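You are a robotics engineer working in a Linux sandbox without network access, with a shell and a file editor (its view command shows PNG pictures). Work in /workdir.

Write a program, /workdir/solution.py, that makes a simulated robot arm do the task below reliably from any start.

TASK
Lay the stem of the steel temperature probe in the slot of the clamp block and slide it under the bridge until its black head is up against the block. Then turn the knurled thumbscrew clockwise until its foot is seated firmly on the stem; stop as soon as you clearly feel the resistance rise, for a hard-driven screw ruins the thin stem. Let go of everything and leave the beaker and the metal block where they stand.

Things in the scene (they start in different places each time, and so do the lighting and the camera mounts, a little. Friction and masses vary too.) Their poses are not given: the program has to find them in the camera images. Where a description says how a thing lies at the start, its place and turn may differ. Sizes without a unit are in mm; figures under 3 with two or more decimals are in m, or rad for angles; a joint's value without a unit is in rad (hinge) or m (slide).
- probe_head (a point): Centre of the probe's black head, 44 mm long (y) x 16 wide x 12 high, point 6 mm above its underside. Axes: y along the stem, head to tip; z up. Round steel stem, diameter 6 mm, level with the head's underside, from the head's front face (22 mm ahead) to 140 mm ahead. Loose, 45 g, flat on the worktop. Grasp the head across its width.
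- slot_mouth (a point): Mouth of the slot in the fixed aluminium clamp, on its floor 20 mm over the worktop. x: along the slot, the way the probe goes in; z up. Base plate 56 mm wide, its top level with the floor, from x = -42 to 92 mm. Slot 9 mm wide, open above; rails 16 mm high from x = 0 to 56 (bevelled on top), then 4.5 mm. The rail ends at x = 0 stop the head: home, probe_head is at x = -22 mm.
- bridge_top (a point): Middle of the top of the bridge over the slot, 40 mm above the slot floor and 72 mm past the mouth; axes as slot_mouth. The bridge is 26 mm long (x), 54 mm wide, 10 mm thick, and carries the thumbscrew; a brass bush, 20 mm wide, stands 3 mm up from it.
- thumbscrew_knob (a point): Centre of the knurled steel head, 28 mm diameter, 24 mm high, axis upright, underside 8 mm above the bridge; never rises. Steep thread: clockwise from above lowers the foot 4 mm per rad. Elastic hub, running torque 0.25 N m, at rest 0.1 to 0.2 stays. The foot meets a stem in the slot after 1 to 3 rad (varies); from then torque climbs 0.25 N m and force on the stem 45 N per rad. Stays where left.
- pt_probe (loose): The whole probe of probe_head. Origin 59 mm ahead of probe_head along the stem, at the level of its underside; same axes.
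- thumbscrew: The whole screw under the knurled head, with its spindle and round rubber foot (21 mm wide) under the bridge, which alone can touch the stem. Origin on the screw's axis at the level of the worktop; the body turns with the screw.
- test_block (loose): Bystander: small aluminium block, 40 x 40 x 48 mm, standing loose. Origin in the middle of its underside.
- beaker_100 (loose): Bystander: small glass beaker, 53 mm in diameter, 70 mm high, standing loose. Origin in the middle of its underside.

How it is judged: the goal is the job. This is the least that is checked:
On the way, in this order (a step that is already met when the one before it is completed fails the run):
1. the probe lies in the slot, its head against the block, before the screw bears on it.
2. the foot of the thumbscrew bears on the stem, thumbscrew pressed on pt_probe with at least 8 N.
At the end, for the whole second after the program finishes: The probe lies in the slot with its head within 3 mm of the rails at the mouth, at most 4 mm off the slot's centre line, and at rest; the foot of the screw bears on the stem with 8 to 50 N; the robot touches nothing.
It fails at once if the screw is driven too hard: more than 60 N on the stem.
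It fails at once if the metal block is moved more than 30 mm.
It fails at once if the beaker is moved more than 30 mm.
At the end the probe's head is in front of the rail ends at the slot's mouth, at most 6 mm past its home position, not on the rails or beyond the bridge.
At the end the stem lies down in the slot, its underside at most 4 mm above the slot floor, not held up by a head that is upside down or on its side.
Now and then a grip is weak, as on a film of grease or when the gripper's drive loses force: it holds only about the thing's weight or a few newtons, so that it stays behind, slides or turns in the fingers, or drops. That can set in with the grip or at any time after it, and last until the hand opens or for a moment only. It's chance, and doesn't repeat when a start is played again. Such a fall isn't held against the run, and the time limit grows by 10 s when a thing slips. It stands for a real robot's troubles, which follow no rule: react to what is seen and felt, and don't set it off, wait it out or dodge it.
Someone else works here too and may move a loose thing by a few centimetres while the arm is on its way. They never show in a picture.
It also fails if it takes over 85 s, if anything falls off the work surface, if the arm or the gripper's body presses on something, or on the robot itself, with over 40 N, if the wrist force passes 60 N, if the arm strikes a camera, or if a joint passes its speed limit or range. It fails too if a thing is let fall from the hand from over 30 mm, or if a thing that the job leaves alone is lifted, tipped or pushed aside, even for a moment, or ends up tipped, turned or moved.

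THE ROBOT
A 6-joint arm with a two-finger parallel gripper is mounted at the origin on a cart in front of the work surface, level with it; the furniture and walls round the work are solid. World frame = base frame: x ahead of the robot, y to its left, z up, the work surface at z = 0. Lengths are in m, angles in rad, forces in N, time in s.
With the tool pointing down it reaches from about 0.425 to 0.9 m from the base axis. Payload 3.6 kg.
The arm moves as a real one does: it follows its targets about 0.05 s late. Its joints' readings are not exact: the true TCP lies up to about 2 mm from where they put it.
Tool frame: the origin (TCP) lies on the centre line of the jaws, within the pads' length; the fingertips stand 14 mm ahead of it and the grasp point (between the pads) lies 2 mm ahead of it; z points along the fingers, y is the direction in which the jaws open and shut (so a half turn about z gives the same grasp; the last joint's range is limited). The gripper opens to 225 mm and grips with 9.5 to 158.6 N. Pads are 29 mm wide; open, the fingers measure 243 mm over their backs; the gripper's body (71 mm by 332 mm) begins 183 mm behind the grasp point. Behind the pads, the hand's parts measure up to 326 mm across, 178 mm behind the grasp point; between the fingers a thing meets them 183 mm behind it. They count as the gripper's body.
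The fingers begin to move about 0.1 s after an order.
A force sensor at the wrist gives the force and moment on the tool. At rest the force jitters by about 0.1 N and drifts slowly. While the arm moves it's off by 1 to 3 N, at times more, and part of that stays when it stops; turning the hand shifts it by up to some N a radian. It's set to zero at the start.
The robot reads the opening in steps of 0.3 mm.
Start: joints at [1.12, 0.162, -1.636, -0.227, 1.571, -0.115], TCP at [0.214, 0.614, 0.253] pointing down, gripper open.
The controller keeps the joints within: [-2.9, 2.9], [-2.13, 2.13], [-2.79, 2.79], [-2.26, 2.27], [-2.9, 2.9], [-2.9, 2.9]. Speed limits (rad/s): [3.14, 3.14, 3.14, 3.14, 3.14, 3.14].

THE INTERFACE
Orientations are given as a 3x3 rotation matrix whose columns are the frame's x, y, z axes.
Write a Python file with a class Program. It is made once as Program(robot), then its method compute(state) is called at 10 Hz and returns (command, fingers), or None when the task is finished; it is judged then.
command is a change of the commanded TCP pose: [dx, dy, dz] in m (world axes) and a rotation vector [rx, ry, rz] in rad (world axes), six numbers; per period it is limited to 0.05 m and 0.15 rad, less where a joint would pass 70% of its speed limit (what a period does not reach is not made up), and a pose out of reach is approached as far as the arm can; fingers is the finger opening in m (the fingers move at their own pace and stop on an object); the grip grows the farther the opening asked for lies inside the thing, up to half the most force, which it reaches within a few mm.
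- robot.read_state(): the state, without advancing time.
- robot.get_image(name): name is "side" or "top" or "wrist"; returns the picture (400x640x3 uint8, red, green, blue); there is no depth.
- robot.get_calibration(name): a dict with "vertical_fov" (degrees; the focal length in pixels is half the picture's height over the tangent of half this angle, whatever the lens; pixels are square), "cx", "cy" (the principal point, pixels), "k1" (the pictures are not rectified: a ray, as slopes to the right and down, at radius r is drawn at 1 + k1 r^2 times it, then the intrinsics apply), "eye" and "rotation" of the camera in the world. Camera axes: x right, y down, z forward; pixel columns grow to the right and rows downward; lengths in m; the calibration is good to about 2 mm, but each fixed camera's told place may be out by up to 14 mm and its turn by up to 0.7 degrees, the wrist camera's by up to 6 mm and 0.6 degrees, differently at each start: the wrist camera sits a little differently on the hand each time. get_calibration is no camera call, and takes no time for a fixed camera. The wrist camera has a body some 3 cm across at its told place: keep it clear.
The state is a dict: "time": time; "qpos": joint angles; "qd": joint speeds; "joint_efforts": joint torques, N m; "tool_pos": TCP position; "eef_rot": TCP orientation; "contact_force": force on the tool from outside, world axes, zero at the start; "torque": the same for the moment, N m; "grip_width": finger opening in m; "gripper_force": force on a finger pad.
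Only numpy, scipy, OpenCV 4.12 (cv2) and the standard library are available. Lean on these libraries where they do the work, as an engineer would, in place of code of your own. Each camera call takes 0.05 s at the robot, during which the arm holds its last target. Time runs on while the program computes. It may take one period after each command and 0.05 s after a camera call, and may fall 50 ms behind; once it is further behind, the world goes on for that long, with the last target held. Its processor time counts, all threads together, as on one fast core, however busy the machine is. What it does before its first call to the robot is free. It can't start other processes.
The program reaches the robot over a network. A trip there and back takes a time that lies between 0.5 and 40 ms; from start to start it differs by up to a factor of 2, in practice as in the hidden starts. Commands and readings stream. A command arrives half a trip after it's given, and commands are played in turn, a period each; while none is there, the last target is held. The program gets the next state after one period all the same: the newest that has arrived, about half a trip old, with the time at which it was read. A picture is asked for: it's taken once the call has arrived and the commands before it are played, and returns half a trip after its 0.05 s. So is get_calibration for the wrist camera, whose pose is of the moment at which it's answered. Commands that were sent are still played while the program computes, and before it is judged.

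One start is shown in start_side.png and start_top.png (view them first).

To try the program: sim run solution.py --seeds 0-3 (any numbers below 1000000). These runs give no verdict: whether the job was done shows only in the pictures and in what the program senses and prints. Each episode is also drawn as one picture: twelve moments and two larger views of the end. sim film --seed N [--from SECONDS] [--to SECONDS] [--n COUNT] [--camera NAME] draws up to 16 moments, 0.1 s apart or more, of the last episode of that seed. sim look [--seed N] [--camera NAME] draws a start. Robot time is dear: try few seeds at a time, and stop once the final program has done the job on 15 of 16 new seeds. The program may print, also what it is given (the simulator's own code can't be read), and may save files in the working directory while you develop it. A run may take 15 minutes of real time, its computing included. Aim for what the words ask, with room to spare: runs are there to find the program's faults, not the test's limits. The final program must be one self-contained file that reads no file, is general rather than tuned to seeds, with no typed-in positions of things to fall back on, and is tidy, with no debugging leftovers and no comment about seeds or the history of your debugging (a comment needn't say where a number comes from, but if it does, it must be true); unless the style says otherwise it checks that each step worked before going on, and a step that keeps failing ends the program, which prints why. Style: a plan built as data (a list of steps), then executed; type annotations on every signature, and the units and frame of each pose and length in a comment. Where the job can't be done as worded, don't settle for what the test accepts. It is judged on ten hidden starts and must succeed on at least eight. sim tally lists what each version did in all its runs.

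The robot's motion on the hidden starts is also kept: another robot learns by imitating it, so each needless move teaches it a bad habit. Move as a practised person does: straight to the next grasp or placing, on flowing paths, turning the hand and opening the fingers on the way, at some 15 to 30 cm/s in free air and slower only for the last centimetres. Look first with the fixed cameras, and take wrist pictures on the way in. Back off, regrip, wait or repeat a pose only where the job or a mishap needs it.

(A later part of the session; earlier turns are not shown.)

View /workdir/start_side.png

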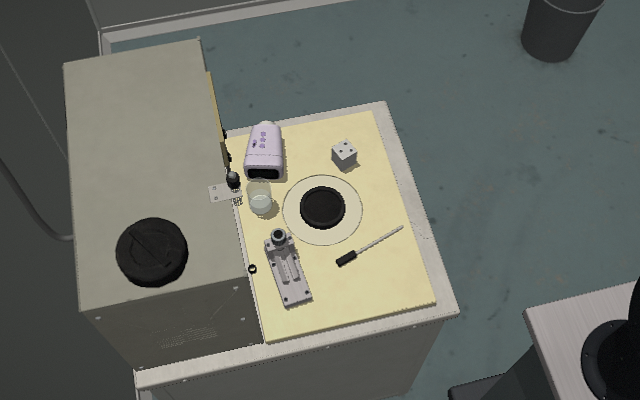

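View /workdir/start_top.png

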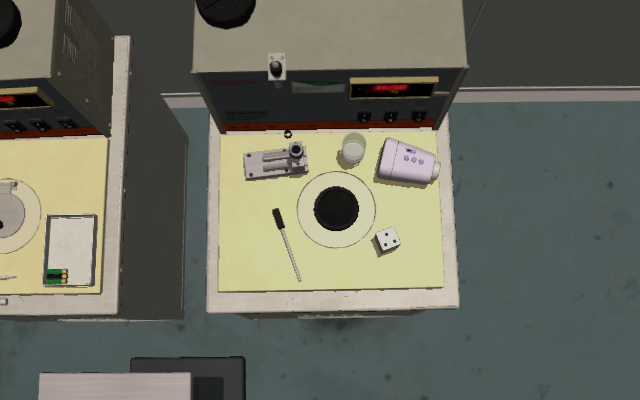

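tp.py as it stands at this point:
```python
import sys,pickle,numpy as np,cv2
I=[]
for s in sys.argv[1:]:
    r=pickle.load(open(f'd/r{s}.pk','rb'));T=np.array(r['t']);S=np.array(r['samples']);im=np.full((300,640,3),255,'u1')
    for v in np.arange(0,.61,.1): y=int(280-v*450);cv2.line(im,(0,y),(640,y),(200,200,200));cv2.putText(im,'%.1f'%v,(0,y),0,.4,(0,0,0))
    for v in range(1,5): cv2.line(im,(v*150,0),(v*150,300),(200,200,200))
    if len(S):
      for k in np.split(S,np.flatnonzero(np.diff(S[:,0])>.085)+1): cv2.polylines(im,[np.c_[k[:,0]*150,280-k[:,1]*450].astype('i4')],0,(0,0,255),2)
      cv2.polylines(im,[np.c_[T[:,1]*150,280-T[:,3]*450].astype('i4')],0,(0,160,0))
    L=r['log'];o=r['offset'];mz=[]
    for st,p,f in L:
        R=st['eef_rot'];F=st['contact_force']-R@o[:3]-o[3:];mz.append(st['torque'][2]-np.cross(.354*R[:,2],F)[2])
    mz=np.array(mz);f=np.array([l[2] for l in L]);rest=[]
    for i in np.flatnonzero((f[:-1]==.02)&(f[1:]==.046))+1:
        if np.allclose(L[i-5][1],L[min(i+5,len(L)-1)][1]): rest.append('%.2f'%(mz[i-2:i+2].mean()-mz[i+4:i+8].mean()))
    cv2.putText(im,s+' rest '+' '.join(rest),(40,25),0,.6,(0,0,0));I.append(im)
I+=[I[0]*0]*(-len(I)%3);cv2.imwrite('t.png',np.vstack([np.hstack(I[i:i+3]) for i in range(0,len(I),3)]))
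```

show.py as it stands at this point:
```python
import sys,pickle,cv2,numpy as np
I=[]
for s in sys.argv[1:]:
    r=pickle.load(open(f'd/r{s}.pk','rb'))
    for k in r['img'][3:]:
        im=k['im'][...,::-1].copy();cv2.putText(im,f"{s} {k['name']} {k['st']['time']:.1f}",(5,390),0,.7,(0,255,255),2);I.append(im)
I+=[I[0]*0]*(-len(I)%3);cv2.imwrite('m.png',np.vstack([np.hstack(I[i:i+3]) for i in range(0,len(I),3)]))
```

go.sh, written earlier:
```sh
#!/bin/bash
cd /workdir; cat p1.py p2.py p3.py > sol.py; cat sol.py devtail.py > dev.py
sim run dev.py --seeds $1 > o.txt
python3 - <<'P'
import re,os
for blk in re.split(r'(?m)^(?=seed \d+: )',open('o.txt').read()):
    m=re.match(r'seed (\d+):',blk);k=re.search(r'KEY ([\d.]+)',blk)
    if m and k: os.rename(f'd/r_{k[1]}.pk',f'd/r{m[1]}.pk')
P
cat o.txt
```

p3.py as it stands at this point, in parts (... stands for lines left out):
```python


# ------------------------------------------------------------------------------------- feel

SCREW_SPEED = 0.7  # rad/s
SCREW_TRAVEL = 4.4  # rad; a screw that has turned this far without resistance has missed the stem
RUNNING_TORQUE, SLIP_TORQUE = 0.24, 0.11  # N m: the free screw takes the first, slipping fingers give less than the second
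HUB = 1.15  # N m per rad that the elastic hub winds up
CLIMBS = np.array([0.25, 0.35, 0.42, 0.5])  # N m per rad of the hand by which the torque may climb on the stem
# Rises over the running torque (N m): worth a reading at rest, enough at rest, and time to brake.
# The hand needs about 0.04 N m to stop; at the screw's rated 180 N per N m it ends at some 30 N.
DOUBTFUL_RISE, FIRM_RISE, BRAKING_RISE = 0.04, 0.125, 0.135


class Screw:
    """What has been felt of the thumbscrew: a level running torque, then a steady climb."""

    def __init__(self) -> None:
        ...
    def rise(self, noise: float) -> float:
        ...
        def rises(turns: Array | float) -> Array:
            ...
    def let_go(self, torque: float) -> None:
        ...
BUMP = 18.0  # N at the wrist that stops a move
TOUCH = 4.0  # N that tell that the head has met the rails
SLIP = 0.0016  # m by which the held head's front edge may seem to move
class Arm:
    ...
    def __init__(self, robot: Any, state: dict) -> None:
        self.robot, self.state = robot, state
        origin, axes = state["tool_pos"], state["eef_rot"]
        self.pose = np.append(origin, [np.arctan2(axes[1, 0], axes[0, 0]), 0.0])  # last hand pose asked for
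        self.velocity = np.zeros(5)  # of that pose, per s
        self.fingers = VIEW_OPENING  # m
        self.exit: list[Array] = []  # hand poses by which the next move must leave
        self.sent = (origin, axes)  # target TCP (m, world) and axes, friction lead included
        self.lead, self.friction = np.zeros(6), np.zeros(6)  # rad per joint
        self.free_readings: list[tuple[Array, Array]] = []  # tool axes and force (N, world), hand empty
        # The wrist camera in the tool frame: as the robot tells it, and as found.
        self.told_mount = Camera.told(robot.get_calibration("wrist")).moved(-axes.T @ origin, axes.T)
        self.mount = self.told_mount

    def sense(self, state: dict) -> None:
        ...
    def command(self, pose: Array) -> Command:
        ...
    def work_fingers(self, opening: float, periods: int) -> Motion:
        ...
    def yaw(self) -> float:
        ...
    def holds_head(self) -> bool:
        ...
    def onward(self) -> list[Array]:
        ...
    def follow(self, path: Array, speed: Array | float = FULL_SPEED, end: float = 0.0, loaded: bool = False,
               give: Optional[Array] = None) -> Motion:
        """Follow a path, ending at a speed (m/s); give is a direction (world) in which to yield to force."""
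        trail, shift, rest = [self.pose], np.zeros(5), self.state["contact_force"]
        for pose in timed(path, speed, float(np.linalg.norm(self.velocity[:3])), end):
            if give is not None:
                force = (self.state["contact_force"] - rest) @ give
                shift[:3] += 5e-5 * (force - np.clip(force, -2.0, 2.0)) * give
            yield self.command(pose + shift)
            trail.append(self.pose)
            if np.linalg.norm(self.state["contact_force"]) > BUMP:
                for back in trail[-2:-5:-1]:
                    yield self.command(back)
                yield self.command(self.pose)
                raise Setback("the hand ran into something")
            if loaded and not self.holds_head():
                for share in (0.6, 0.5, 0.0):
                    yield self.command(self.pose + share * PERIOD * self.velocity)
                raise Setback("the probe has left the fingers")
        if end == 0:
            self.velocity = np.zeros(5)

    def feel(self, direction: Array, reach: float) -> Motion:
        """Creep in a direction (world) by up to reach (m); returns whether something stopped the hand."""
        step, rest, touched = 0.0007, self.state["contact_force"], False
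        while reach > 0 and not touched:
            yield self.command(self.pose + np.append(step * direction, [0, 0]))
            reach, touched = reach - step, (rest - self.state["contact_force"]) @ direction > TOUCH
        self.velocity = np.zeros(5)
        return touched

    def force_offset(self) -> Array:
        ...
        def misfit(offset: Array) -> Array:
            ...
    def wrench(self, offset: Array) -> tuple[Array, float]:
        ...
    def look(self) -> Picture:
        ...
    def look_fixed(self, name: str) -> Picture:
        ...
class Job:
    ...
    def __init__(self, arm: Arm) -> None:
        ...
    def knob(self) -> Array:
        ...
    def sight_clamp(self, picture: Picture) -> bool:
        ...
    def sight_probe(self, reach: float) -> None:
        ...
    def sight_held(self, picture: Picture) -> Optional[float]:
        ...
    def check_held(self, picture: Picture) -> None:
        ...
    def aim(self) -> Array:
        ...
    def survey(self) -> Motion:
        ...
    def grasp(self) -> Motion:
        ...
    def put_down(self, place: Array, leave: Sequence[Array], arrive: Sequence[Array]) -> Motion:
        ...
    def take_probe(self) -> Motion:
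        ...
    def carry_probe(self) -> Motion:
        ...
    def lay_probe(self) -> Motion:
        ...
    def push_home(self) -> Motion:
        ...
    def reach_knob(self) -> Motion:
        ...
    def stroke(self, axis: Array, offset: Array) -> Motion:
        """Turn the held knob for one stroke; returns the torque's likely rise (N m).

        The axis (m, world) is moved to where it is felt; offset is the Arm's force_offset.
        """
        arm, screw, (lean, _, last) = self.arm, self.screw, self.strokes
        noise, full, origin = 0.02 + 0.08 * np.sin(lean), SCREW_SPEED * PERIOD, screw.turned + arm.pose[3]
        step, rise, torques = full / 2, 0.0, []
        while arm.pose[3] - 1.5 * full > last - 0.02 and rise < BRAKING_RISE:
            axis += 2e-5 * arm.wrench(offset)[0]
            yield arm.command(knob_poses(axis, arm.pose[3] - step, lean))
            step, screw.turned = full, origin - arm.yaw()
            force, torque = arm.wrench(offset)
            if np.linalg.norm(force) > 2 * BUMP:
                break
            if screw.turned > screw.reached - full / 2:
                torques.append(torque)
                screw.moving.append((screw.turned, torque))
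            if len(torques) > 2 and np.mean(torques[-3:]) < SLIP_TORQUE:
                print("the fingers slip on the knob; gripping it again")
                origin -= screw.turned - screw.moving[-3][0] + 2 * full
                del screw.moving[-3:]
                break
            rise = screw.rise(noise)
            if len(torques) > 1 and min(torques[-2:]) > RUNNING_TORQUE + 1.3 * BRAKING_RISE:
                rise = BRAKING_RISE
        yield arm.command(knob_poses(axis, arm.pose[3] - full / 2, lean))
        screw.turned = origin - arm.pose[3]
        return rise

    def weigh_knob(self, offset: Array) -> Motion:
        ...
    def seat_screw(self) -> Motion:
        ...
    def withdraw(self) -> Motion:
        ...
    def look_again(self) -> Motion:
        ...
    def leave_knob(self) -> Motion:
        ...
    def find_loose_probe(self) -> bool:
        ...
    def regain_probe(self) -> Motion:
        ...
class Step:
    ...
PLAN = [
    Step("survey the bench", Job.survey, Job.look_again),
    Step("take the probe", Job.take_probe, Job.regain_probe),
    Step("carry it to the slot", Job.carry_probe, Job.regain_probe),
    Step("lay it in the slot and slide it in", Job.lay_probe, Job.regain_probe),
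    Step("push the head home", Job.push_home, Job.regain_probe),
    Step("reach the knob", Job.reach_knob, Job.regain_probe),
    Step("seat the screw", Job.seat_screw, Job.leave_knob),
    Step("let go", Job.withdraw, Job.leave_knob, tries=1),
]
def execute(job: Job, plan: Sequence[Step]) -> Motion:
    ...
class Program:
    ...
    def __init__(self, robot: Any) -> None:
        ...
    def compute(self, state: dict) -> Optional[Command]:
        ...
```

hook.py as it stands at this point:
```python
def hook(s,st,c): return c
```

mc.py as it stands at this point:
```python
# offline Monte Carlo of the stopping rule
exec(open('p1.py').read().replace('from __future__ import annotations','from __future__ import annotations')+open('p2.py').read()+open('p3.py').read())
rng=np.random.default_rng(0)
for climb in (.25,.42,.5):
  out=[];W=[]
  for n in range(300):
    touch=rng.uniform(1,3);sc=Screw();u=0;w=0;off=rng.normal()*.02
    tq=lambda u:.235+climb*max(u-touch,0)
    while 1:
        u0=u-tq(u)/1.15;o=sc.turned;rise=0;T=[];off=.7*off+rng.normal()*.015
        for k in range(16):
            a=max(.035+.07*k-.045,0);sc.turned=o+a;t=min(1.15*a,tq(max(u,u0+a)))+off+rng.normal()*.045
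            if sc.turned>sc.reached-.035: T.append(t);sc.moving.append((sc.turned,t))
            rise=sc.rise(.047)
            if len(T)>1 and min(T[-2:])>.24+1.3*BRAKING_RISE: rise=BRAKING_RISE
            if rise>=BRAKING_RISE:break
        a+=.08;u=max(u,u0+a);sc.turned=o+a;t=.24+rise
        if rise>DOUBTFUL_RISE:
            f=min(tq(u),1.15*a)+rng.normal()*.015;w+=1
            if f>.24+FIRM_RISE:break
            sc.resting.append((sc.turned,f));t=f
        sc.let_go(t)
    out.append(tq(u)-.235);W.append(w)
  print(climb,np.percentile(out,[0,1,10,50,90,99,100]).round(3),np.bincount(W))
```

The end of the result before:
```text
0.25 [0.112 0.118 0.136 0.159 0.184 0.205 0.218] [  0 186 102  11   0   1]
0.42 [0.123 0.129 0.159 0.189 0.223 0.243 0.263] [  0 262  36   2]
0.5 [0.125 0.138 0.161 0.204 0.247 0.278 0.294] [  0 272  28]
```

```bash
cd /workdir; sed -i 's/= 0.04, 0.125, 0.135/= 0.04, 0.125, 0.13/' p3.py; ./go.sh 10,11,14,19 | grep -v 'plan_grip\|KEY'; python3 tp.py 10 11 14 19
```

```text
seed 10: ran (34.94 s, 0.13 s of it while the program computed)
  peaks (forces smoothed over 0.04 s; joint_speed as a share of its limit): {'wrist_N': 10.93, 'joint_speed': 0.54}
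  printed:
    4.3 find_clamp None
    4.3 find_probe [ 0.4879 -0.276  -2.241 ]
    5.0 find_clamp None
    5.0 find_probe [ 0.4881 -0.2759 -2.2387]
    9.6 find_clamp [ 0.5808 -0.3139 -1.7266]
    9.6 find_probe [ 0.4397 -0.2709 -1.8032]
    10.8 head_front -0.5
    11.4 head_front -0.5
    12.8 head_front -0.5
    12.8 find_clamp [ 0.5806 -0.3136 -1.7269]
    16.6 feel True 3.5
    16.6 plan_strokes [ 0.35  0.52 -0.64]
    19.2 find_clamp [ 0.5812 -0.3142 -1.7279]
    19.2 find_heads [array([-22.6154,  -0.0643,   0.    ])]
    22.2 let_go 0.91 0.243
    25.9 let_go 1.82 0.241
    29.6 let_go 2.73 0.250
    seated: the torque has risen by 0.18 N m
    Done: the probe is home and the screw is seated on its stem.
seed 11: ran (24.16 s, 0.11 s of it while the program computed)
  peaks (forces smoothed over 0.04 s; joint_speed as a share of its limit): {'wrist_N': 8.28, 'joint_speed': 0.54}
  printed:
    4.5 find_clamp [ 0.3887 -0.396  -1.7776]
    4.5 find_probe [ 0.4244 -0.3042 -0.4123]
    5.3 find_clamp [ 0.389  -0.3961 -1.7814]
    5.3 find_probe [ 0.4243 -0.3041 -0.4195]
    6.4 head_front 0.97
    7.0 head_front 0.97
    8.7 head_front 0.97
    8.7 find_clamp [ 0.389  -0.3965 -1.7778]
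    11.6 feel False 6.3
    14.1 feel True 3.5
    14.1 plan_strokes [ 0.   1.8 -2. ]
    17.6 find_clamp [ 0.3889 -0.3974 -1.7748]
    17.6 find_heads [array([-21.856 ,  -0.3845,   0.    ])]
    seated: the torque has risen by 0.15 N m
    Done: the probe is home and the screw is seated on its stem.
seed 14: ran (31.52 s, 0.24 s of it while the program computed)
  peaks (forces smoothed over 0.04 s; joint_speed as a share of its limit): {'wrist_N': 10.07, 'joint_speed': 0.54}
  printed:
    4.5 find_clamp [ 0.5479 -0.2739 -1.4083]
    4.5 find_probe [ 0.4783 -0.333   2.5213]
    5.6 find_clamp None
    5.6 find_probe [ 0.4792 -0.334   2.519 ]
    10.8 find_clamp None
    10.8 find_probe [ 0.4402 -0.2901 -1.7898]
    12.0 head_front 0.0
    12.7 head_front 0.0
    13.9 head_front 0.0
    13.9 find_clamp [ 0.547  -0.2733 -1.4125]
    16.5 feel True 3.5
    16.7 plan_strokes [ 0.25  0.52 -0.64]
    18.9 find_clamp [ 0.5481 -0.2739 -1.4119]
    18.9 find_heads [array([-22.4087,  -1.2057,   0.    ])]
    21.9 let_go 0.91 0.241
    25.6 let_go 1.82 0.242
    seated: the torque has risen by 0.13 N m
    Done: the probe is home and the screw is seated on its stem.
seed 19: ran (38.51 s, 0.21 s of it while the program computed)
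  peaks (forces smoothed over 0.04 s; joint_speed as a share of its limit): {'wrist_N': 12.57, 'joint_speed': 0.54}
  printed:
    4.8 find_clamp None
    4.8 find_probe [ 0.4386 -0.3677  2.3302]
    5.8 find_clamp None
    5.8 find_probe [ 0.4388 -0.368   2.3401]
    12.0 find_clamp None
    12.0 find_probe [ 0.4407 -0.3276 -1.8054]
    13.2 head_front 0.0
    13.8 head_front 0.0
    15.3 head_front 0.0
    15.3 find_clamp [ 0.562  -0.2698 -1.768 ]
    19.4 feel True 3.5
    19.4 plan_strokes [ 0.2   0.52 -0.68]
    21.9 find_clamp [ 0.5624 -0.2702 -1.7648]
    21.9 find_heads [array([-22.4306,  -0.3926,   0.    ])]
    25.1 let_go 0.98 0.241
    28.9 let_go 1.96 0.241
    32.9 let_go 2.94 0.267
    seated: the torque has risen by 0.17 N m
    Done: the probe is home and the screw is seated on its stem.
seed 10 drawn, picture: /workdir/pics/film_70_10.png
seed 11 drawn, picture: /workdir/pics/film_70_11.png
seed 14 drawn, picture: /workdir/pics/film_70_14.png
seed 19 drawn, picture: /workdir/pics/film_70_19.png
4 run
```

```bash
cd /workdir; cat lg.py; python3 lg.py 11 9.5 14.4; python3 show.py 11
```

View /workdir/t.png

View /workdir/m.png

```text
import sys,pickle,numpy as np
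np.set_printoptions(precision=1,suppress=True,linewidth=200)
L=pickle.load(open(f'd/r{sys.argv[1]}.pk','rb'))['log']
for i,(s,p,f) in enumerate(L):
    if float(sys.argv[2])<=s['time']<=float(sys.argv[3]):
        ref=.37*L[i-1][1][:3]+.63*L[i-2][1][:3]
        print('%.2f'%s['time'],p[:3]*1e3,'%.2f %.2f'%tuple(p[3:]),'err',(s['tool_pos']-ref)*1e3,'F',s['contact_force'],'w %.1f g %.0f'%(s['grip_width']*1e3,s['gripper_force']))
9.51 [ 405.4 -318.1   51.3] -1.78 -0.10 err [-0.2  0.4  0.5] F [ 0.6  0.7 -1. ] w 14.9 g 30
9.61 [ 404.6 -322.1   47.9] -1.78 -0.07 err [-0.2  0.6  0.4] F [-0.1  0.9 -0.4] w 14.9 g 30
9.71 [ 403.8 -325.9   44.7] -1.78 -0.05 err [-0.2  0.5  0.4] F [ 0.   0.4 -0.5] w 14.9 g 30
9.81 [ 402.5 -332.1   42.6] -1.78 -0.04 err [-0.1  0.5  0.4] F [0.3 0.  0.3] w 14.9 g 30
9.91 [ 401.1 -338.8   41.4] -1.78 -0.03 err [-0.3  0.5  0.4] F [ 0.1  1.8 -0.4] w 14.9 g 30
10.01 [ 399.7 -345.5   40.5] -1.78 -0.02 err [-0.3 -0.1  0.7] F [0.6 0.5 0.3] w 14.9 g 30
10.11 [ 398.2 -352.3   39.8] -1.78 -0.02 err [ 0.8 -0.   1.1] F [1.5 0.7 1.1] w 14.9 g 30
10.21 [ 396.8 -359.1   39.1] -1.78 -0.01 err [0.3 0.9 0.5] F [ 0.2  0.8 -1.2] w 14.9 g 30
10.31 [ 395.4 -365.8   38.6] -1.78 -0.01 err [0.3 0.9 0.4] F [ 0.5  0.6 -0.3] w 14.9 g 30
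10.41 [ 394.4 -370.7   38.2] -1.78 -0.01 err [0.3 0.6 0.5] F [-0.1  0.7  0.1] w 14.9 g 30
10.51 [ 394.  -372.3   38.1] -1.78 -0.01 err [0.2 0.3 0.6] F [ 0.6  0.7 -0. ] w 14.9 g 30
10.61 [ 393.8 -373.6   38. ] -1.78 -0.01 err [ 0.1 -0.   0.6] F [-0.2  0.1 -0. ] w 14.9 g 30
10.71 [ 393.6 -374.3   38. ] -1.78 -0.01 err [0.2 0.1 0.5] F [-0.   0.9 -0.2] w 14.9 g 30
10.81 [ 393.5 -375.    38. ] -1.78 -0.01 err [0.2 0.2 0.5] F [-0.1  0.6 -0.3] w 14.9 g 30
10.91 [ 393.3 -375.7   38. ] -1.78 -0.01 err [0.3 0.1 0.6] F [ 0.1  0.9 -0.3] w 14.9 g 30
11.01 [ 393.2 -376.4   38. ] -1.78 -0.01 err [0.3 0.3 0.6] F [0.4 3.3 0.7] w 14.9 g 30
11.11 [ 393. -377.   38.] -1.78 -0.01 err [-0.   0.8  0.2] F [ 0.8  3.6 -0.1] w 14.9 g 30
11.21 [ 392.9 -377.7   38. ] -1.78 -0.01 err [0.  0.7 0.3] F [0.1 3.5 0.3] w 14.9 g 30
11.31 [ 392.8 -378.4   38. ] -1.78 -0.01 err [0.1 0.5 0.3] F [0.2 3.5 0. ] w 14.9 g 30
11.41 [ 392.6 -379.1   38. ] -1.78 -0.01 err [0.1 0.4 0.5] F [-0.1  3.4 -0.1] w 14.9 g 30
11.51 [ 392.5 -379.8   38. ] -1.78 -0.01 err [0.2 0.3 0.5] F [0.8 2.9 0.3] w 14.9 g 30
11.61 [ 392.5 -379.8   38. ] -1.78 -0.01 err [0.2 0.3 0.5] F [0.9 3.2 0.2] w 14.9 g 30
11.71 [ 392.5 -379.8   38. ] -1.78 -0.01 err [0.2 0.3 0.5] F [0.8 2.9 0.3] w 14.9 g 30
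11.81 [ 392.7 -378.8   37.9] -1.78 0.00 err [0.1 0.1 0.6] F [0.2 0.5 0.6] w 20.2 g 0
11.91 [ 393.3 -375.8   37.4] -1.78 0.03 err [-0.3 -0.5  0.7] F [-0.8 -2.3  1. ] w 27.0 g 0
12.01 [ 394.4 -370.8   36.7] -1.78 0.08 err [-0.   0.5  0.2] F [-0.1  0.7  0.3] w 27.8 g 0
12.11 [ 395.9 -363.6   35.7] -1.78 0.14 err [-0.1  0.1  0.3] F [-0.1 -0.8  1.1] w 28.1 g 0
12.21 [ 397.7 -354.7   34.4] -1.78 0.23 err [-0.1 -0.3  0.5] F [ 0.3 -0.8  0.2] w 28.1 g 0
12.31 [ 399.4 -346.9   33.3] -1.78 0.30 err [ 0.  -0.4  0.5] F [ 0.4 -1.7  0.4] w 28.1 g 0
12.41 [ 400.6 -341.1   32.5] -1.78 0.36 err [0.1 0.1 0.5] F [0.5 2.  0.6] w 28.1 g 0
12.51 [ 401.4 -337.1   31.9] -1.78 0.39 err [-0.1  0.6  0.4] F [-0.2  1.  -0. ] w 28.1 g 0
12.61 [ 402.2 -333.4   31.4] -1.78 0.43 err [-0.1  0.9  0.4] F [ 0.4  1.4 -0.1] w 28.1 g 0
12.71 [ 403.  -329.7   30.9] -1.78 0.46 err [-0.1  0.8  0.5] F [ 0.2  0.7 -0.5] w 28.1 g 0
12.81 [ 403.7 -326.3   30.4] -1.78 0.49 err [-0.2  0.6  0.6] F [0.4 0.7 0.4] w 28.1 g 0
12.91 [ 404.  -325.1   30.2] -1.78 0.51 err [-0.2  0.6  0.6] F [-0.5  0.9  0.2] w 28.1 g 0
13.01 [ 404.  -325.1   30.2] -1.78 0.51 err [-0.1  0.6  0.5] F [ 0.1  2.1 -0.3] w 28.1 g 0
13.11 [ 404.  -325.1   30.2] -1.78 0.51 err [0.1 0.2 0.6] F [ 0.2  1.5 -0. ] w 28.1 g 0
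13.21 [ 403.6 -326.8   30.2] -1.78 0.51 err [0.  0.2 0.7] F [0.2 1.6 0.3] w 22.6 g 0
13.31 [ 402.9 -329.9   30.2] -1.78 0.51 err [0.  0.6 0.6] F [0.5 3.3 0.1] w 10.0 g 0
13.41 [ 402.6 -331.5   30.2] -1.78 0.51 err [-0.6  0.3  0.5] F [-1.2  1.2 -0.8] w 1.5 g 0
13.51 [ 402.3 -332.9   30.2] -1.78 0.51 err [1.3 0.1 1.1] F [0.5 0.3 0.9] w 0.6 g 0
13.61 [ 402.2 -333.6   30.2] -1.78 0.51 err [1.  0.3 0.8] F [-0.2  1.2 -0.1] w 0.6 g 0
13.71 [ 402.  -334.3   30.2] -1.78 0.51 err [0.6 0.3 0.7] F [-0.   0.8 -0.1] w 0.6 g 0
13.81 [ 401.9 -335.    30.2] -1.78 0.51 err [0.3 0.2 0.6] F [-0.1  1.1 -0. ] w 0.6 g 0
13.91 [ 401.7 -335.7   30.2] -1.78 0.51 err [0.1 0.3 0.5] F [0.6 1.  0.1] w 0.6 g 0
14.01 [ 401.6 -336.3   30.2] -1.78 0.51 err [-0.1  0.3  0.4] F [0.3 1.4 0.4] w 0.6 g 0
14.11 [ 402.1 -333.8   31. ] -1.78 0.51 err [0.4 0.6 0.3] F [0.  5.7 1.7] w 0.6 g 2
14.21 [ 403.2 -328.9   37.4] -1.78 0.51 err [0.6 0.2 0.2] F [-0.4  1.2 -1.4] w 0.6 g 1
14.31 [ 404.2 -323.9   50. ] -1.78 0.51 err [-0.3  0.   0.1] F [ 0.5 -0.  -1.6] w 5.9 g 0
```

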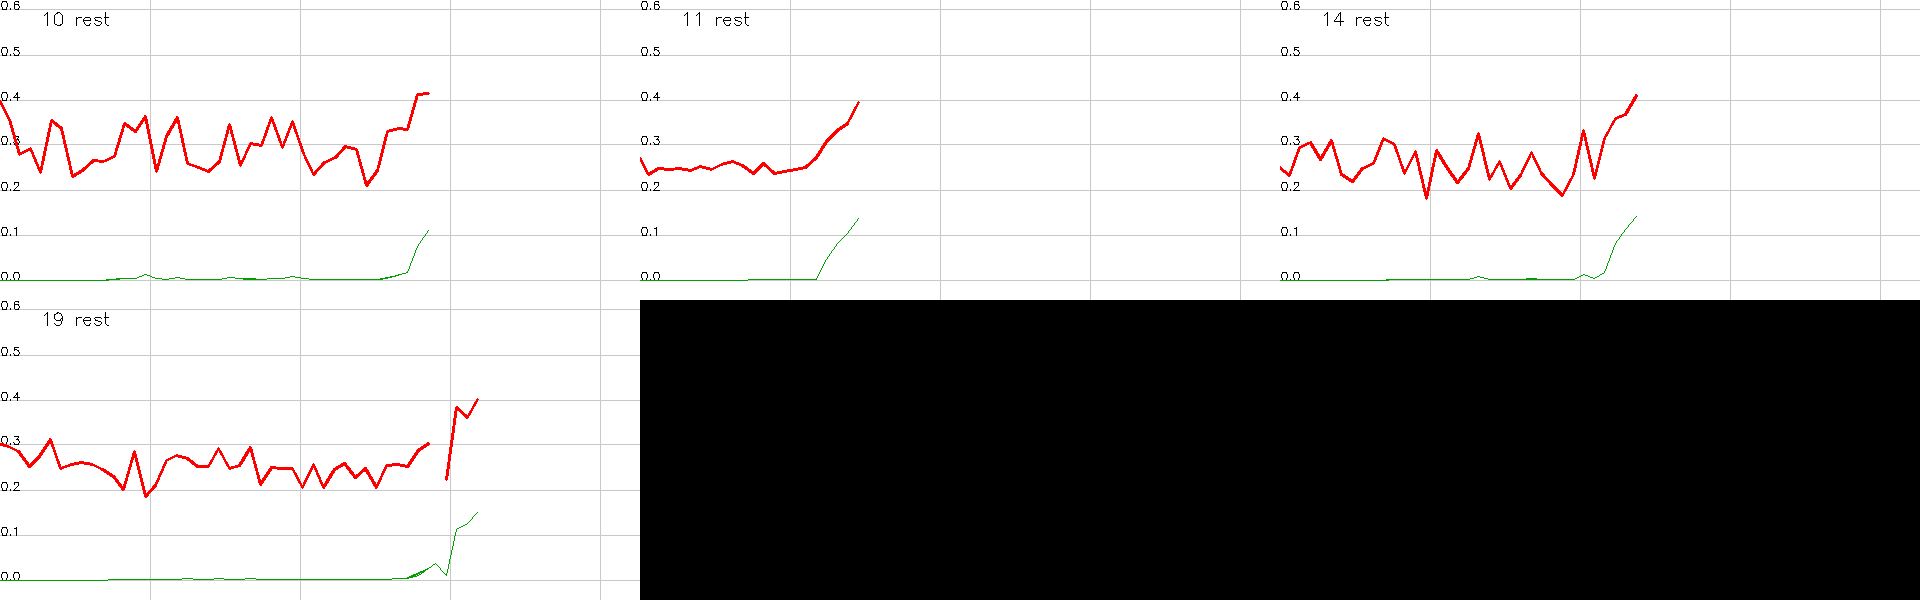

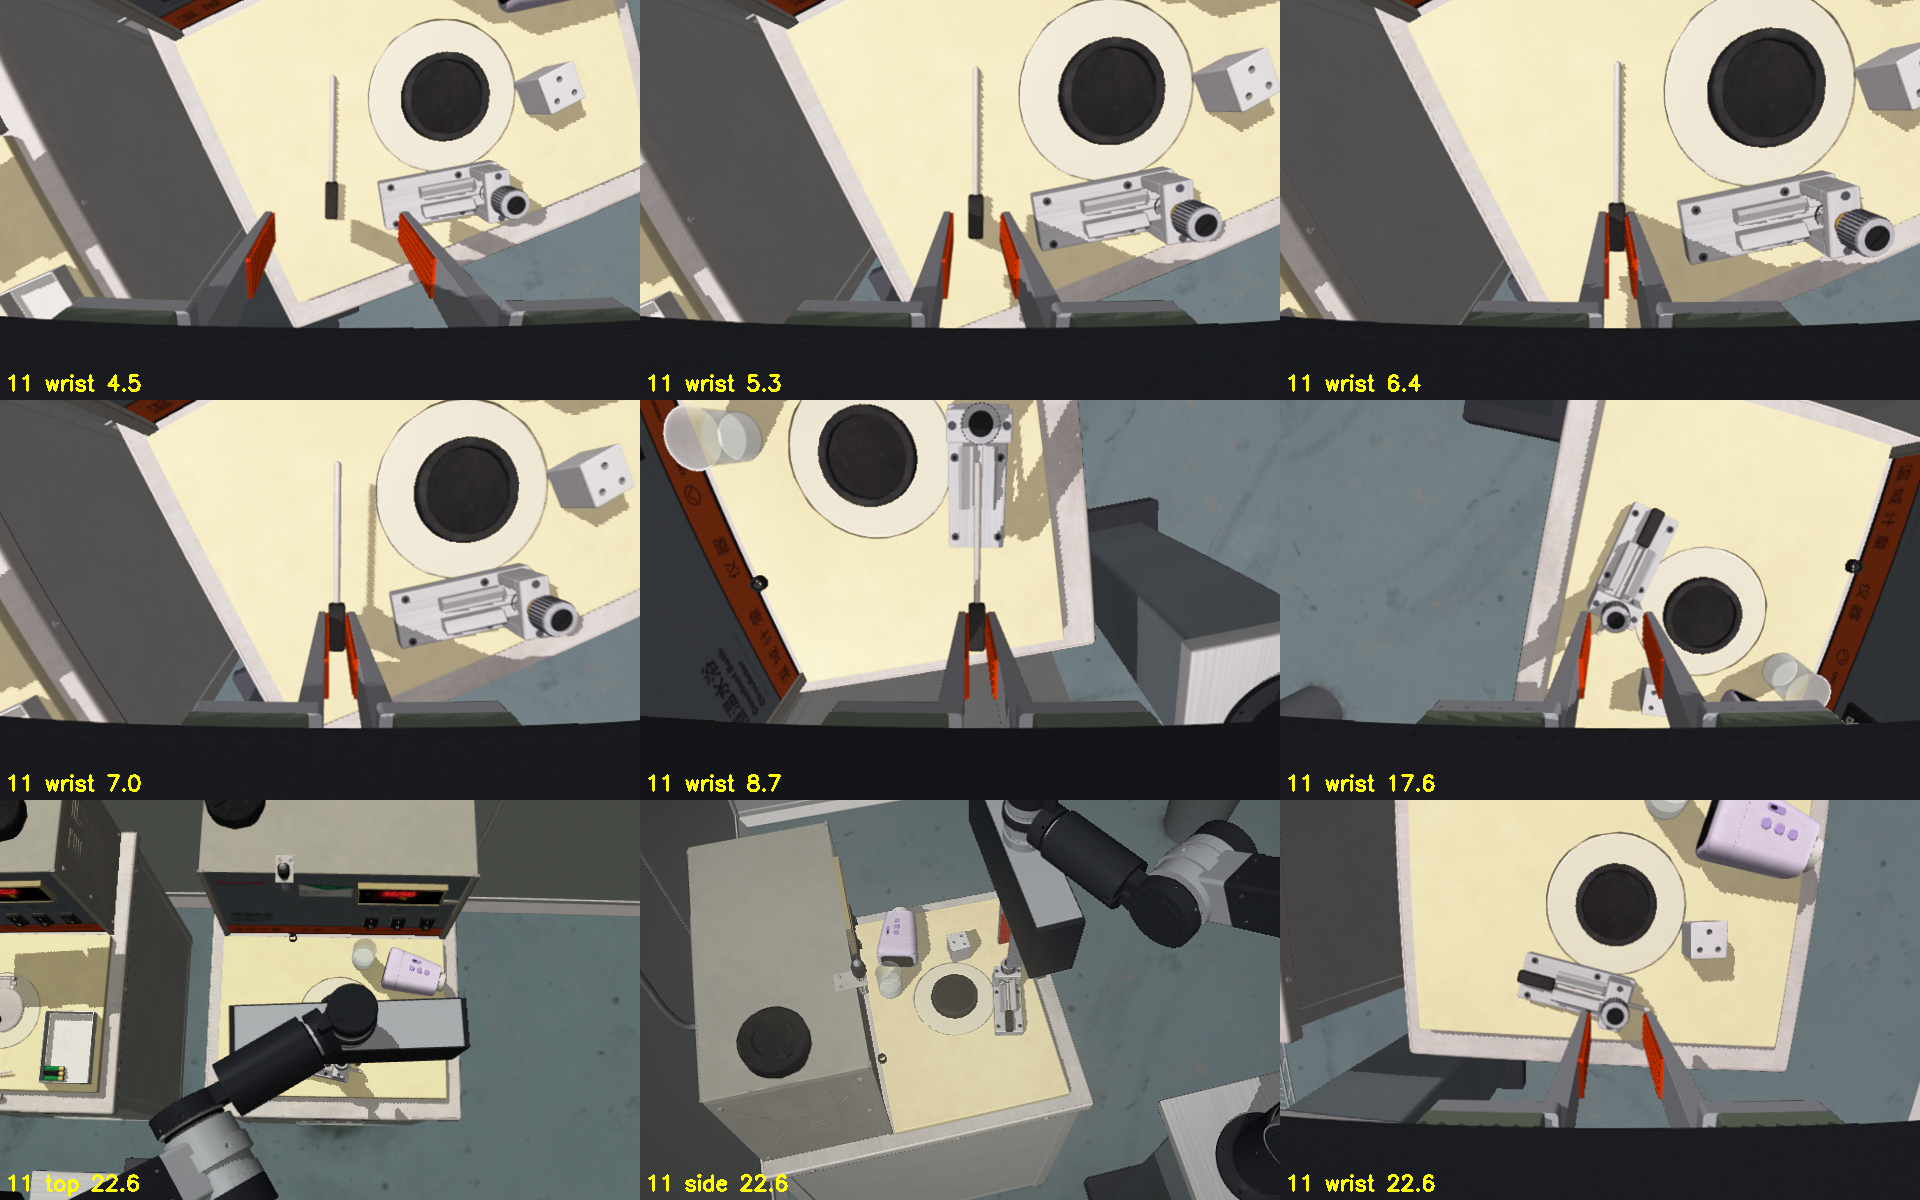

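```bash
cd /workdir; python3 - <<'E'
s=open('p3.py').read()
a=s.index('        step, rest, touched = 0.0007');b=s.index('        self.velocity = np.zeros(5)\n        return touched')
s=s[:a]+'''        step, rest, felt, touched = 0.0007, self.state["contact_force"], [0.0], False
        while reach > 0 and not touched:
            yield self.command(self.pose + np.append(step * direction, [0, 0]))
            felt.append((rest - self.state["contact_force"]) @ direction)
            # A head that slides in a weak grip gives less force, but steadily.
            reach, touched = reach - step, felt[-1] > TOUCH or min(felt[-3:]) > 0.6 * TOUCH
'''+s[b:]
open('p3.py','w').write(s)
E
cat > hook.py <<'E'
def hook(s,st,c): return c
def stroke(self,axis,o):
    arm,(lean,first,last)=self.arm,self.strokes
    y0=arm.pose[3];out=[]
    def go(d):
        axis[:]+=2e-5*arm.wrench(o)[0]
        yield arm.command(knob_poses(axis,arm.pose[3]-d,lean));out.append((y0-arm.yaw(),arm.wrench(o)[1]))
    for k in range(16): yield from go(.06)
    while np.mean([x[1] for x in out[-3:]])<.44: yield from go(.02)
    for k in range(75): yield from go(-.02)
    while np.mean([x[1] for x in out[-3:]])<.42: yield from go(.02)
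    np.save('d/hyst.npy',out)
    return .2
Job.stroke=stroke
E
./go.sh 11 | tail -8; python3 - <<'E'
import numpy as np,cv2
h=np.load('/workdir/d/hyst.npy');im=np.full((700,1000,3),255,'u1')
for v in np.arange(-.5,.51,.1): y=int(350-v*650);cv2.line(im,(0,y),(1000,y),(200,200,200));cv2.putText(im,'%.1f'%v,(0,y),0,.5,(0,0,0))
for v in np.arange(0,2,.2): cv2.line(im,(int(v*500),0),(int(v*500),700),(200,200,200));cv2.putText(im,'%.1f'%v,(int(v*500),695),0,.5,(0,0,0))
cv2.polylines(im,[np.c_[h[:,0]*500,350-h[:,1]*650].astype('i4')],0,(0,0,255),1);cv2.imwrite('/workdir/t.png',im)
E
echo 'def hook(s,st,c): return c' > hook.py
```

View /workdir/t.png

```text
    11.6 plan_strokes [ 0.   1.8 -2. ]
    14.9 find_clamp [ 0.3889 -0.3974 -1.7748]
    14.9 find_heads [array([-21.7662,  -1.1305,   0.    ])]
    seated: the torque has risen by 0.19 N m
    Done: the probe is home and the screw is seated on its stem.
    KEY 0.199219
seed 11 drawn, picture: /workdir/pics/film_71_11.png
1 run
```

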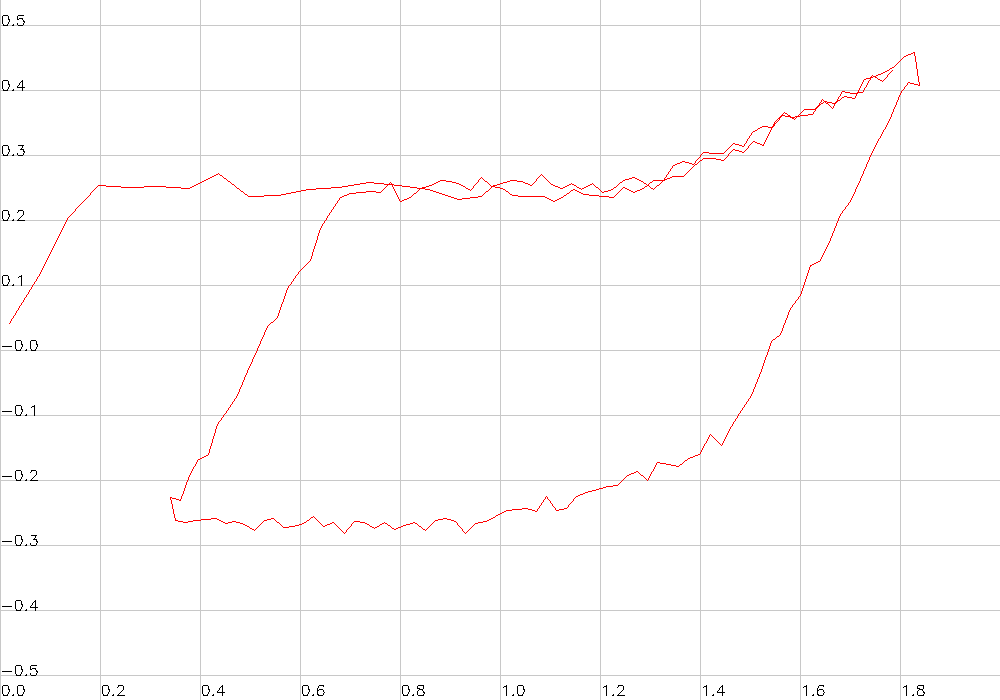

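```bash
cd /workdir; python3 - <<'E'
s=open('p3.py').read()
s=s.replace("HUB = 1.15 ","HUB = 1.3 ").replace("[0.25, 0.35, 0.42, 0.5]","[0.25, 0.33, 0.4, 0.47]")
s=s.replace("""# The hand needs about 0.04 N m to stop; at the screw's rated 180 N per N m it ends at some 30 N.
DOUBTFUL_RISE, FIRM_RISE, BRAKING_RISE = 0.04, 0.125, 0.13""","""# Braking adds about 0.04 N m, so at the screw's rated 180 N per N m the foot ends at some 28 N.
DOUBTFUL_RISE, FIRM_RISE, BRAKING_RISE = 0.04, 0.095, 0.115""").replace("1.3 * BRAKING_RISE","1.5 * BRAKING_RISE")
s=s.replace("""        yield arm.command(knob_poses(axis, arm.pose[3] - full / 2, lean))
        screw.turned = origin""","""        if rise < BRAKING_RISE:
            yield arm.command(knob_poses(axis, arm.pose[3] - full / 2, lean))
        screw.turned = origin""")
open('p3.py','w').write(s)
m=open('mc.py').read().replace('1.15','1.35').replace('(.25,.42,.5)','(.25,.39,.47)').replace('1.3*BR','1.5*BR').replace('a+=.08','a+=.045 if rise>=BRAKING_RISE else .08')
open('mc.py','w').write(m)
E
python3 mc.py; ./go.sh 8,15,21,22,23 | grep -v 'plan_grip\|KEY'; python3 tp.py 8 15 21 22 23
```

```text
0.25 [0.072 0.088 0.107 0.128 0.157 0.182 0.2  ] [  0 220  73   4   3]
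0.39 [0.072 0.098 0.122 0.153 0.186 0.216 0.24 ] [  0 265  32   3]
0.47 [0.09  0.107 0.135 0.171 0.209 0.228 0.251] [  0 278  22]
seed 8: ran (28.12 s, 0.13 s of it while the program computed)
  peaks (forces smoothed over 0.04 s; joint_speed as a share of its limit): {'wrist_N': 10.56, 'joint_speed': 0.52}; upsets: ['pt_probe was moved 16 mm at 4.3 s']
  printed:
    4.7 find_clamp None
    4.7 find_probe [ 0.4437 -0.3551 -1.9913]
    5.8 find_clamp None
    5.8 find_probe [ 0.4443 -0.3544 -1.9715]
    10.4 find_clamp None
    10.4 find_probe [ 0.4188 -0.351  -1.9992]
    11.6 head_front 0.0
    12.2 head_front 0.0
    13.7 head_front 0.5
    13.7 find_clamp [ 0.5111 -0.2548 -1.4445]
    16.4 feel True 4.2
    16.6 plan_strokes [ 0.05  0.68 -0.68]
    19.0 find_clamp [ 0.5118 -0.2557 -1.4485]
    19.0 find_heads [array([-22.3565,  -0.5002,   0.    ])]
    22.3 let_go 1.15 0.241
    seated: the torque has risen by 0.14 N m
    Done: the probe is home and the screw is seated on its stem.
seed 15: ran (32.28 s, 0.22 s of it while the program computed)
  peaks (forces smoothed over 0.04 s; joint_speed as a share of its limit): {'wrist_N': 11.29, 'joint_speed': 0.53}
  printed:
    4.8 find_clamp [ 0.5955 -0.2954 -1.7733]
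    4.8 find_probe [ 0.4541 -0.3667  0.897 ]
    5.5 find_clamp [ 0.5963 -0.2962 -1.7726]
    5.5 find_probe [ 0.4546 -0.3677  0.892 ]
    6.6 head_front -1.5
    7.2 head_front -1.5
    9.9 head_front -1.5
    9.9 find_clamp [ 0.5965 -0.2958 -1.7736]
    13.8 feel True 3.5
    13.8 plan_strokes [ 0.4   0.52 -0.64]
    16.5 find_clamp [ 0.5969 -0.2958 -1.7731]
    16.5 find_heads [array([-22.6844,   0.4912,   0.    ])]
    19.5 let_go 0.94 0.244
    23.2 let_go 1.87 0.242
    27.2 let_go 2.70 0.327
    seated: the torque has risen by 0.16 N m
    Done: the probe is home and the screw is seated on its stem.
seed 21: ran (34.48 s, 0.19 s of it while the program computed)
  peaks (forces smoothed over 0.04 s; joint_speed as a share of its limit): {'wrist_N': 14.51, 'joint_speed': 0.52}
  printed:
    4.7 find_clamp None
    4.7 find_probe [ 0.4543 -0.3553  2.6168]
    6.4 find_clamp None
    6.4 find_probe [ 0.4549 -0.3562  2.6003]
    11.7 find_clamp [ 0.566  -0.2859 -1.7741]
    11.7 find_probe [ 0.4398 -0.349  -1.7933]
    12.9 head_front 0.0
    13.5 head_front 0.0
    15.0 head_front 0.0
    15.0 find_clamp [ 0.5636 -0.2845 -1.7521]
    18.9 feel True 3.5
    18.9 plan_strokes [ 0.25  0.56 -0.68]
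    21.6 find_clamp [ 0.5643 -0.2851 -1.757 ]
    21.6 find_heads [array([-22.928 ,  -1.1995,   0.    ])]
    24.8 let_go 1.08 0.242
    28.8 let_go 2.15 0.242
    seated: the torque has risen by 0.12 N m
    Done: the probe is home and the screw is seated on its stem.
seed 22: ran (38.83 s, 0.1 s of it while the program computed)
  peaks (forces smoothed over 0.04 s; joint_speed as a share of its limit): {'wrist_N': 8.27, 'joint_speed': 0.52}
  printed:
    4.2 find_clamp None
    4.2 find_probe [ 0.3964 -0.2537 -0.7354]
    5.0 find_clamp None
    5.0 find_probe [ 0.3962 -0.2538 -0.7433]
    9.8 find_clamp [ 0.5692 -0.3322 -1.5034]
    9.8 find_probe [ 0.3992 -0.2705 -1.7995]
    11.0 head_front -1.0
    11.6 head_front -4.75
    11.6 s, carry it to the slot: the probe has moved in the fingers
    13.1 find_clamp [ 0.5701 -0.3331 -1.5017]
    13.1 find_probe [ 0.3998 -0.2709 -1.8081]
    14.3 head_front -1.5
    15.0 s, carry it to the slot: the probe has left the fingers
    16.0 find_heads [array([ -83.0931, -161.6407,    0.    ])]
    16.0 find_probe [ 0.4031 -0.2614 -1.8021]
    16.0 find_probe [ 0.4006 -0.2701 -1.8052]
    17.0 find_clamp [ 0.57   -0.3328 -1.5053]
    17.0 find_probe [ 0.4006 -0.2702 -1.8039]
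    17.7 find_clamp [ 0.5699 -0.3328 -1.504 ]
    17.7 find_probe [ 0.4007 -0.2702 -1.8175]
    18.9 head_front -1.25
    19.4 head_front -1.25
    20.7 head_front -1.25
    20.7 find_clamp [ 0.5697 -0.3321 -1.5038]
    23.2 feel True 3.5
    23.4 plan_strokes [ 0.35  0.52 -0.64]
    25.8 find_clamp [ 0.5707 -0.3332 -1.5043]
    25.8 find_heads [array([-22.5937,  -0.6328,   0.    ])]
    28.8 let_go 0.94 0.241
    32.5 let_go 1.87 0.241
    seated: the torque has risen by 0.22 N m
    Done: the probe is home and the screw is seated on its stem.
seed 23: ran (39.33 s, 0.29 s of it while the program computed)
  peaks (forces smoothed over 0.04 s; joint_speed as a share of its limit): {'wrist_N': 9.3, 'joint_speed': 0.52}; upsets: ['pt_probe was moved 27 mm at 3.4 s']
  printed:
    4.3 find_clamp [ 0.5938 -0.3223 -1.7423]
    4.3 find_probe [ 0.5163 -0.2294 -1.9443]
    5.9 find_clamp [ 0.5928 -0.3222 -1.742 ]
    5.9 find_probe [ 0.5151 -0.2317 -1.9478]
    12.9 find_clamp None
    12.9 find_probe [ 0.4001 -0.3494 -1.7992]
    14.2 head_front -1.0
    14.9 head_front -1.0
    16.4 head_front -0.75
    16.4 find_clamp [ 0.5938 -0.323  -1.7447]
    20.4 feel True 3.5
    20.4 plan_strokes [ 0.4   0.52 -0.64]
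    23.1 find_clamp [ 0.5933 -0.3239 -1.7435]
    23.1 find_heads [array([-22.4179,   1.592 ,   0.    ])]
    26.1 let_go 0.94 0.242
    29.8 let_go 1.87 0.241
    33.5 let_go 2.80 0.252
    seated: the torque has risen by 0.17 N m
    Done: the probe is home and the screw is seated on its stem.
seed 8 drawn, picture: /workdir/pics/film_76_8.png
seed 15 drawn, picture: /workdir/pics/film_76_15.png
seed 21 drawn, picture: /workdir/pics/film_76_21.png
seed 22 drawn, picture: /workdir/pics/film_76_22.png
seed 23 drawn, picture: /workdir/pics/film_76_23.png
5 run
```

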